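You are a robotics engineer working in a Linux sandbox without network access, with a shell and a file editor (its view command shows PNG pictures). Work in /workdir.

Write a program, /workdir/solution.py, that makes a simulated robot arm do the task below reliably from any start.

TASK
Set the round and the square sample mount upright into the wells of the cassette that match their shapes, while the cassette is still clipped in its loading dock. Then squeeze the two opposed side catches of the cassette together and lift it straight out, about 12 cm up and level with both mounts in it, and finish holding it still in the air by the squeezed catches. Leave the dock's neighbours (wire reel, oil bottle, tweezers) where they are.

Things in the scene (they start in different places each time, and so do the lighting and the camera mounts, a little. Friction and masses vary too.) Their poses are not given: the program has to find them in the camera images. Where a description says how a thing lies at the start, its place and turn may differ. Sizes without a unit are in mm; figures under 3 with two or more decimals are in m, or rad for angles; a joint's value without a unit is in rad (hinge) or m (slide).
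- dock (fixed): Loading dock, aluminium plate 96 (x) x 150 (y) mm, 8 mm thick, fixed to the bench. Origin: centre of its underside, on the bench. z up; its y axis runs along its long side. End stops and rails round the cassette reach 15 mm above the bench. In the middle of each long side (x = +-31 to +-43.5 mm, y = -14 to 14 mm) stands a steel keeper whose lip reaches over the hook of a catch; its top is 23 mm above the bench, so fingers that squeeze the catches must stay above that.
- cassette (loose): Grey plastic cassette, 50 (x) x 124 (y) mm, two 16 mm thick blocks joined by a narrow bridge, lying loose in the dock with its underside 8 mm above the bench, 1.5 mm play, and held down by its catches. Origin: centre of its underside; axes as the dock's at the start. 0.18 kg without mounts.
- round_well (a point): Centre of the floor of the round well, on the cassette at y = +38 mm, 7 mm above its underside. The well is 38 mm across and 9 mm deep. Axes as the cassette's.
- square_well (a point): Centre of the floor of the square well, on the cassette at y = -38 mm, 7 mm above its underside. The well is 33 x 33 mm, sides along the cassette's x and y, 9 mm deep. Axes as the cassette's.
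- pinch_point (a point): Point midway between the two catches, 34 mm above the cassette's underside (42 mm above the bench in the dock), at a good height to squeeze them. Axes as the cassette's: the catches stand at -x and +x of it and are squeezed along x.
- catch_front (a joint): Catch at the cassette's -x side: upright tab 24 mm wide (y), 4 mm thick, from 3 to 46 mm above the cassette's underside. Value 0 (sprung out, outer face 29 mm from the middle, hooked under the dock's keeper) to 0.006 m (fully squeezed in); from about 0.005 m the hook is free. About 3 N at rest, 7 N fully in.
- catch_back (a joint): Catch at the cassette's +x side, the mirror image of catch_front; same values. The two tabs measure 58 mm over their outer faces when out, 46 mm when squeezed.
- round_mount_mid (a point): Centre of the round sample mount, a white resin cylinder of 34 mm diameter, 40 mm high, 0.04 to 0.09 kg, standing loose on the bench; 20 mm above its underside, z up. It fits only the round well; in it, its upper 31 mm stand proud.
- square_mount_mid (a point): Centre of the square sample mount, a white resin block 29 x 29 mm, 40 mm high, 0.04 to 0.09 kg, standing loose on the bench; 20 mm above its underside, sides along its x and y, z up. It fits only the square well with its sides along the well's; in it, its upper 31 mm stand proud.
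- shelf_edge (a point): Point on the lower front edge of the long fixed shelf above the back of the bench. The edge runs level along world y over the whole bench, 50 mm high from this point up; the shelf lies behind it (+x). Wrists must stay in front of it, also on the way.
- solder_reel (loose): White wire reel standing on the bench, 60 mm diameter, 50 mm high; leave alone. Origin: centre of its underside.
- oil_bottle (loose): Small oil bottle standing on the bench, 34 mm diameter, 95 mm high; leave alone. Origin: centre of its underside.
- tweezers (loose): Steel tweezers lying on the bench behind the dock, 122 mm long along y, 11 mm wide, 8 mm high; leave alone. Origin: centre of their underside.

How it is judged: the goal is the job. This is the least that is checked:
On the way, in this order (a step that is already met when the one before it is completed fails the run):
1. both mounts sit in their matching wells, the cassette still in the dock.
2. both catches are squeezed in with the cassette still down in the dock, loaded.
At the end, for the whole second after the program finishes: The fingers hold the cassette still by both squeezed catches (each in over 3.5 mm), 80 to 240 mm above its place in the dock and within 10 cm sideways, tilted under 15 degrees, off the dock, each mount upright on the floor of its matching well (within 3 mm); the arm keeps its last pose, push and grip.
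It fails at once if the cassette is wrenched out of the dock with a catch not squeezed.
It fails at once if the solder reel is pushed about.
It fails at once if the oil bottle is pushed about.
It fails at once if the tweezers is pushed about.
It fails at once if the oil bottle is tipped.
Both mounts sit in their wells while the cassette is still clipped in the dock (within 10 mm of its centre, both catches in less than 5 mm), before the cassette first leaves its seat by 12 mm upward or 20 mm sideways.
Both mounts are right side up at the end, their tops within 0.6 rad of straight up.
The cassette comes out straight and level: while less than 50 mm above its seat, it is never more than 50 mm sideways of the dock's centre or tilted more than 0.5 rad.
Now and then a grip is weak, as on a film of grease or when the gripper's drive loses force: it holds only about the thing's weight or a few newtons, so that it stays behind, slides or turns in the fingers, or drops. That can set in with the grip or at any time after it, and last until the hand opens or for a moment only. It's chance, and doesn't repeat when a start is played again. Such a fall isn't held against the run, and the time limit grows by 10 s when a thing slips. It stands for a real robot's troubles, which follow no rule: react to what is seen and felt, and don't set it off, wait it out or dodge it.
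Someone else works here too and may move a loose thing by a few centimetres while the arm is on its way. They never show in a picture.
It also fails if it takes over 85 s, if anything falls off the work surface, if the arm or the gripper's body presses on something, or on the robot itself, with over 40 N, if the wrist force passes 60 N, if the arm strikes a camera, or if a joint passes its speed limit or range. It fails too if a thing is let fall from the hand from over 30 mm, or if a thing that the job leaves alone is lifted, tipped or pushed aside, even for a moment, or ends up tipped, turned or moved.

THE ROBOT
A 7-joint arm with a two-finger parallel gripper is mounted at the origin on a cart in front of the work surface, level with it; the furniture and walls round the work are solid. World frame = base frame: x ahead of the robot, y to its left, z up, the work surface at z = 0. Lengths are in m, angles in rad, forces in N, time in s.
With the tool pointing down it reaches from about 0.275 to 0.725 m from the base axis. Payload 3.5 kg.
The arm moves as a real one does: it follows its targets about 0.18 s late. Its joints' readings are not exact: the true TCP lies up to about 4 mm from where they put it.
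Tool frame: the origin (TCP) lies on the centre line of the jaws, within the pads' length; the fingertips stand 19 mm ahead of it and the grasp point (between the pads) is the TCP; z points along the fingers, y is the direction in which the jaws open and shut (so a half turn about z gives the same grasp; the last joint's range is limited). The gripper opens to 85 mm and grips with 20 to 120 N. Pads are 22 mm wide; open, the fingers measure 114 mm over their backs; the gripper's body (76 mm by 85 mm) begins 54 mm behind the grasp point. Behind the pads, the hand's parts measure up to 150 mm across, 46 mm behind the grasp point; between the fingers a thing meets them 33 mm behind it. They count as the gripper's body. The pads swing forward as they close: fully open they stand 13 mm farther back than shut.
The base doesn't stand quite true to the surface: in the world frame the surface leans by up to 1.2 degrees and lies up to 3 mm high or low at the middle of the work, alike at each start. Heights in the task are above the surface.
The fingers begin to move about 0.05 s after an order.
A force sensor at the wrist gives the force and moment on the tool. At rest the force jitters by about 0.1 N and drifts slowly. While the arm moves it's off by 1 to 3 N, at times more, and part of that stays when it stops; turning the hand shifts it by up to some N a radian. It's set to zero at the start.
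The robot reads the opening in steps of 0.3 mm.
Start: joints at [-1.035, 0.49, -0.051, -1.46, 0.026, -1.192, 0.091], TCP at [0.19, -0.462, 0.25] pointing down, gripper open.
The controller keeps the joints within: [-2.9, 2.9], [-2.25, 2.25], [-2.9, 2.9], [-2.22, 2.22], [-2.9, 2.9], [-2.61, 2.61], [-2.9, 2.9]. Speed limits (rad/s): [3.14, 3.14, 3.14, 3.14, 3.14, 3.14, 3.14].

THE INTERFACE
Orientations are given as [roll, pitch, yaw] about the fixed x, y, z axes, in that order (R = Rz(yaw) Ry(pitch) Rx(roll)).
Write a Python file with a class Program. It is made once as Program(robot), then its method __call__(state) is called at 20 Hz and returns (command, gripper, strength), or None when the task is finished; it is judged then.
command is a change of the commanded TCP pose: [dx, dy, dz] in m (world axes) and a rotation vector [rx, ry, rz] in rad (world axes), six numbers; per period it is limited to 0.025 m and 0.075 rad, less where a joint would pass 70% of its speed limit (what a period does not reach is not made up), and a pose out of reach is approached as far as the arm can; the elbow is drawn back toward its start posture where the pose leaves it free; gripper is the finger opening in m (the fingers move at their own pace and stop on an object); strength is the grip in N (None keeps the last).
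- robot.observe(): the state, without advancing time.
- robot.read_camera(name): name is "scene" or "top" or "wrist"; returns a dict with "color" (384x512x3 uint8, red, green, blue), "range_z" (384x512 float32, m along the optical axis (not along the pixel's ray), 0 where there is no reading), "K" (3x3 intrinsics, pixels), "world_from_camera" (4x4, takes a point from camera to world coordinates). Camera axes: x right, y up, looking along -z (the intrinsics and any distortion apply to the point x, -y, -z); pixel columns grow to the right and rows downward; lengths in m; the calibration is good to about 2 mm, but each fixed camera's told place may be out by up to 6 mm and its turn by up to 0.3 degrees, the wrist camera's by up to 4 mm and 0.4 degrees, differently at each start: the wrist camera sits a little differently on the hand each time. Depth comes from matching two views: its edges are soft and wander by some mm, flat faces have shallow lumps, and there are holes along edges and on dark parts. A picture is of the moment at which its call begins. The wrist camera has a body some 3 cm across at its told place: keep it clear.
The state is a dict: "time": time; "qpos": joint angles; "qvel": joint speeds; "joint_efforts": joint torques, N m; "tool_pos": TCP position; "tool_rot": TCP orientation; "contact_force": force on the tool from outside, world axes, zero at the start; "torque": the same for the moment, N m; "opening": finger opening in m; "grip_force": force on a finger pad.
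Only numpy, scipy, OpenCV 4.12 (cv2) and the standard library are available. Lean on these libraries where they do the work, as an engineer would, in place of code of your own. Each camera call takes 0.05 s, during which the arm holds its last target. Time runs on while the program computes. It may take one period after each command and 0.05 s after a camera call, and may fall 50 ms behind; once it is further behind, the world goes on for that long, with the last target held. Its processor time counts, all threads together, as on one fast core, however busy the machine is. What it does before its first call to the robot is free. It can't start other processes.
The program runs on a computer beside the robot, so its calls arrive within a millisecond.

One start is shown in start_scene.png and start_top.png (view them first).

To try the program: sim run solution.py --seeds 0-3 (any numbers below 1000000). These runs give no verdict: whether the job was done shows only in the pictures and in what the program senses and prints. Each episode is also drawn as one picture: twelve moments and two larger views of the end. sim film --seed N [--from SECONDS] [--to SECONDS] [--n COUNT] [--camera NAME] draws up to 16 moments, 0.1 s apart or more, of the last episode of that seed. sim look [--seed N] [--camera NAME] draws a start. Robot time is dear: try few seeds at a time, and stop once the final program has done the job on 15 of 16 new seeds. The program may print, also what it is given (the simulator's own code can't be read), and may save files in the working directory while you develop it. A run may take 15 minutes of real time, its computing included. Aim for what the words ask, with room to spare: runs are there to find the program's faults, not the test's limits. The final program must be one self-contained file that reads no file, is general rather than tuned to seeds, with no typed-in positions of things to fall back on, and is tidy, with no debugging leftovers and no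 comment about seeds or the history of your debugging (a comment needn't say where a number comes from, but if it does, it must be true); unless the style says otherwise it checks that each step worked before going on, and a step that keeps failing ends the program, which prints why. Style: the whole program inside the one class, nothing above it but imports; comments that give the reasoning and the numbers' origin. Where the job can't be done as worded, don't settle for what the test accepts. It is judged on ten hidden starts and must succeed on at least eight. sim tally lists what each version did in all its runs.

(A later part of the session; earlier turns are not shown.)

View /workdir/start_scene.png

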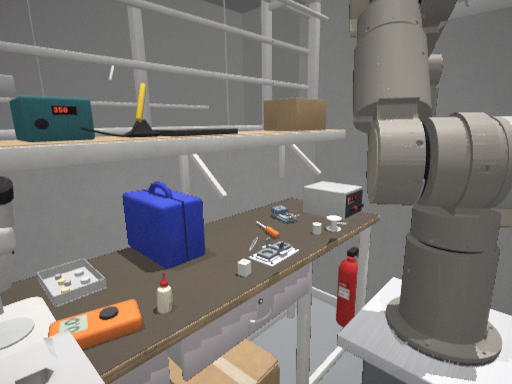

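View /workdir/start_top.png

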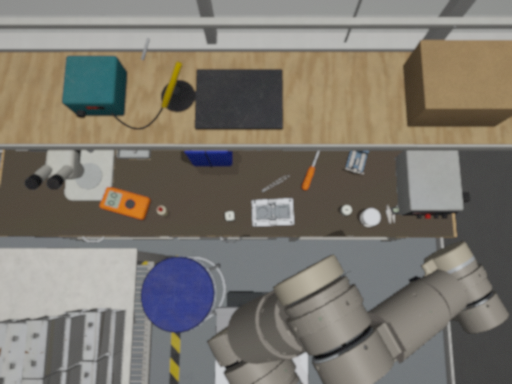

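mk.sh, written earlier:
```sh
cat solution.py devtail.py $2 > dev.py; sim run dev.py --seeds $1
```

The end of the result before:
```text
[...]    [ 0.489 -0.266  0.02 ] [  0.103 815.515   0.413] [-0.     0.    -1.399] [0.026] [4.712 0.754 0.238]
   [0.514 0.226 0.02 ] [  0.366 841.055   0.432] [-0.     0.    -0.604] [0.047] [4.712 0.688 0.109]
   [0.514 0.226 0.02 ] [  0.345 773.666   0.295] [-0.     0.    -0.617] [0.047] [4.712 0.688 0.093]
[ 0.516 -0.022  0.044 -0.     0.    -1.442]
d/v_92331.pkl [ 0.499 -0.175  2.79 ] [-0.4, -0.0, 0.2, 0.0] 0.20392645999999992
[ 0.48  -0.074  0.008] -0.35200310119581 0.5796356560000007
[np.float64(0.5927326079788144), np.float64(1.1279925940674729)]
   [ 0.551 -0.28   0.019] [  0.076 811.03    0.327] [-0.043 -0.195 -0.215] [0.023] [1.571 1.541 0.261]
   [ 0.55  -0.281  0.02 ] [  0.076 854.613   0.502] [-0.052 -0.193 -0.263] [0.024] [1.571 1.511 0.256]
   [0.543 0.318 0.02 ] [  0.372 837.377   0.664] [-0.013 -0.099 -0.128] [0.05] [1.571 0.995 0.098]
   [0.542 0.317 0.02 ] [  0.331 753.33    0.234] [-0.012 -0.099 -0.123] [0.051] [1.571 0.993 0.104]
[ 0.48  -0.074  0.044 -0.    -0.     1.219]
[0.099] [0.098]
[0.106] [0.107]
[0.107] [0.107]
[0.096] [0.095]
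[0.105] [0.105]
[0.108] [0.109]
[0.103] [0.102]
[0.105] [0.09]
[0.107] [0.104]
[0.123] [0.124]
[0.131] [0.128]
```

```bash
cd /workdir; sed -i '/-poses\[:, 0, 1\] + poses/d' solution.py; time bash mk.sh 19-21
```

```text
seed 19: ran (48.26 s, 0.71 s of it while the program computed)
  peaks (forces smoothed over 0.04 s; joint_speed as a share of its limit): {'wrist_N': 54.55, 'joint_speed': 0.51}
  printed:
    id 73750
      7.2 s    cassette [514.6   60.43   7.85] yaw -22.9 miss 0.65 floor 0.0
      7.2 s    cassette [514.78  60.32   7.78] yaw 157.0 miss 1.02 floor 0.0
      7.2 s    plan round [ 0.49  0.27  0.04  0.2  -0.    1.56] gap [73.92] cpu 0.17
     10.4 s    round at [491.49 270.14  19.02] [((0.01), 837)]
     10.4 s    plan round [ 0.49  0.27  0.04  0.2  -0.    1.56] gap [75.51] cpu 0.29
     11.5 s    round at [491.34 269.95  19.14] [((0.03), 859)]
     15.3 s    cassette [514.65  60.82   7.61] yaw -22.4 miss 0.45 floor -0.3
     15.3 s    held [-3.24  0.   16.15] was [-3.1  -0.91 16.25] pitch 11.5 was 11.5
     18.3 s    lower touched True left [-0.24  0.02  1.85]
     19.5 s    seated round True [array([-0.11,  0.01, -0.2 ])]
     19.5 s  round mount is in its well
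     19.5 s    plan square [ 0.48 -0.35  0.04 -0.1   0.    1.52] gap [32.52] cpu 0.07
     21.9 s    square at [ 482.15 -349.2    19.83] [((0.38), 826)]
     21.9 s    plan square [ 0.48 -0.35  0.04 -0.1   0.01  1.49] gap [31.71] cpu 0.10
     22.8 s    square at [ 481.83 -349.9    19.86] [((0.41), 890)]
     27.2 s    cassette [515.01  60.87   8.17] yaw -23.1 miss 0.35 floor 0.2
     27.2 s    held [ 2.8   0.   16.04] was [ 2.27 -0.19 16.31] pitch -5.5 was -5.8
     30.2 s    lower touched True left [ 0.05 -0.77  1.88]
     31.7 s    seated square True [array([ 0.68,  0.17, -0.25])]
     31.7 s  square mount is in its well
     32.5 s    cassette [514.52  61.11   7.86] yaw -23.2 miss 0.39 floor -0.1
     32.5 s    seated round True [array([ 0.72, -0.25,  0.  ])]
     32.5 s    seated square True [array([ 0.86, -0.27, -0.1 ])]
     34.5 s  cassette: the catches shut to 41.4 mm, not 46
     36.3 s    cassette [514.41  60.83   7.86] yaw -23.5 miss 0.44 floor -0.1
     36.3 s    seated round True [array([-1.56, -0.21,  0.02])]
     36.3 s    seated square True [array([-1.29, -0.15, -0.1 ])]
     38.3 s  cassette: the catches shut to 41.4 mm, not 46
     40.1 s    cassette [514.25  61.01   7.97] yaw -24.0 miss 0.42 floor -0.1
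     40.1 s    seated round True [array([-1.43, -0.37, -0.12])]
     40.1 s    seated square True [array([-1.49,  0.05, -0.23])]
     42.0 s  cassette: the catches shut to 41.4 mm, not 46
     43.9 s    cassette [514.11  60.87   7.9 ] yaw -24.2 miss 0.42 floor -0.1
     43.9 s    seated round True [array([-1.5 , -0.67, -0.03])]
     43.9 s    seated square True [array([-1.72, -0.32, -0.15])]
     45.8 s  cassette: the catches shut to 41.7 mm, not 46
     46.8 s  giving up: the step 'cassette' failed 4 times
    min gap 31.7 at 24.9 shelf 0.6212 shift [ 0.61  2.17 -0.63]
seed 20: ran (23.03 s, 0.63 s of it while the program computed)
  peaks (forces smoothed over 0.04 s; joint_speed as a share of its limit): {'wrist_N': 29.18, 'joint_speed': 0.41}; upsets: ['round_mount was moved 26 mm at 5.7 s']
  printed:
    id 23956
      7.2 s    cassette [527.9   40.51   7.99] yaw 0.6 miss 0.58 floor 0.1
      7.2 s    cassette [528.04  40.48   7.95] yaw -179.2 miss 1.07 floor 0.1
      7.2 s    plan round [ 0.52  0.32  0.04  0.08  0.05 -0.99] gap [14.89] cpu 0.25
     10.0 s    round at [523.59 323.66  20.5 ] [((0.08), 852)]
     10.0 s    plan round [ 0.52  0.32  0.04  0.2   0.01 -1.52] gap [30.79] cpu 0.23
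     11.5 s    round at [523.44 324.16  20.68] [((0.02), 945)]
     15.1 s    cassette [527.6   40.83   9.04] yaw 0.9 miss 0.38 floor 0.9
     15.1 s    held [ 3.6   0.   15.28] was [ 3.14  0.15 15.83] pitch -12.0 was -11.5
     16.5 s  round mount: it slipped 7.3 mm in the fingers
     16.9 s    lower touched True left [   3.57 -245.82   23.44]
     18.0 s    plan round [ 0.52  0.32  0.04  0.19  0.06 -1.26] gap [13.43] cpu 0.17
     19.8 s  round mount: it is not where it was
     20.2 s    plan round [ 0.52  0.32  0.04  0.19  0.06 -1.26] gap [13.43] cpu 0.27
     20.6 s  round mount: it is not where it was
     21.0 s    plan round [ 0.52  0.32  0.04  0.19  0.06 -1.26] gap [13.43] cpu 0.15
     21.3 s  round mount: it is not where it was
     21.7 s  giving up: the step 'round mount' failed 4 times
    min gap 24.8 at 19.5 shelf 0.6179 shift [-0.35  0.18  0.03]
seed 21: ran (46.22 s, 0.92 s of it while the program computed)
  peaks (forces smoothed over 0.04 s; joint_speed as a share of its limit): {'wrist_N': 50.06, 'joint_speed': 0.51}
  printed:
    id 48579
      7.2 s    cassette [542.44  73.82   8.03] yaw -21.8 miss 0.59 floor 0.2
      7.2 s    cassette [542.42  73.8    8.  ] yaw 158.1 miss 1.11 floor 0.2
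      7.2 s    plan round [ 0.47  0.26  0.04  0.07 -0.07  0.78] gap [119.07] cpu 0.23
      9.3 s    round at [468.74 256.99  20.51] [((0.02), 852)]
      9.3 s    plan round [ 0.47  0.26  0.04  0.07 -0.07  0.78] gap [119.25] cpu 0.25
     10.5 s    round at [468.36 256.62  20.75] [((0.04), 895)]
     14.1 s    cassette [542.36  74.17   8.58] yaw -20.6 miss 0.38 floor 0.6
     14.1 s    held [-1.26  0.   16.15] was [-2.02 -0.59 16.36] pitch 5.7 was 5.8
     17.2 s    lower touched True left [-0.07  0.02  2.54]
     18.5 s    seated round True [array([0.74, 0.39, 0.24])]
     18.5 s  round mount is in its well
     18.5 s    plan square [ 0.44 -0.28  0.04  0.   -0.    1.84] gap [65.95] cpu 0.12
     20.8 s    square at [ 441.95 -277.32   20.28] [((0.43), 854)]
     20.8 s    plan square [ 0.44 -0.28  0.04  0.   -0.    1.87] gap [65.79] cpu 0.12
     21.7 s    square at [ 442.19 -277.43   20.6 ] [((0.41), 862)]
     25.9 s    cassette [542.12  74.35   8.94] yaw -21.4 miss 0.39 floor 0.8
     25.9 s    held [ 0.23  0.   16.  ] was [ 0.61 -0.1  16.28] pitch 0.0 was -0.0
     28.8 s    lower touched True left [-0.46 -0.61  2.38]
     30.1 s    seated square True [array([ 0.12, -0.4 ,  0.04])]
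     30.1 s  square mount is in its well
     30.7 s    cassette [542.04  74.8    8.89] yaw -21.6 miss 0.40 floor 0.8
     30.7 s    seated round True [array([0.58, 0.59, 0.11])]
     30.7 s    seated square True [array([ 0.63, -0.66,  0.04])]
     32.6 s  cassette: the catches shut to 41.4 mm, not 46
     34.4 s    cassette [541.98  74.64   8.85] yaw -21.7 miss 0.46 floor 0.8
     34.4 s    seated round True [array([-1.41,  0.39,  0.16])]
     34.4 s    seated square True [array([-2.14, -0.66,  0.11])]
     36.3 s  cassette: the catches shut to 41.7 mm, not 46
     38.1 s    cassette [541.65  74.48   8.88] yaw -21.7 miss 0.42 floor 0.8
     38.1 s    seated round True [array([-1.81,  0.14,  0.12])]
     38.1 s    seated square True [array([-1.61, -0.53,  0.1 ])]
     40.0 s  cassette: the catches shut to 41.7 mm, not 46
     41.8 s    cassette [541.44  74.72   8.92] yaw -22.0 miss 0.40 floor 0.8
     41.8 s    seated round True [array([-1.61,  0.24,  0.03])]
     41.8 s    seated square True [array([-1.7 , -0.49,  0.07])]
     43.8 s  cassette: the catches shut to 41.4 mm, not 46
     44.8 s  giving up: the step 'cassette' failed 4 times
    min gap 23.3 at 15.1 shelf 0.6221 shift [-1.63  0.3  -0.01]
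seed 19 drawn, picture: /workdir/pics/film_33_19.png
seed 20 drawn, picture: /workdir/pics/film_33_20.png
seed 21 drawn, picture: /workdir/pics/film_33_21.png
3 run

real	2m39.214s
user	0m0.051s
sys	0m0.020s
```

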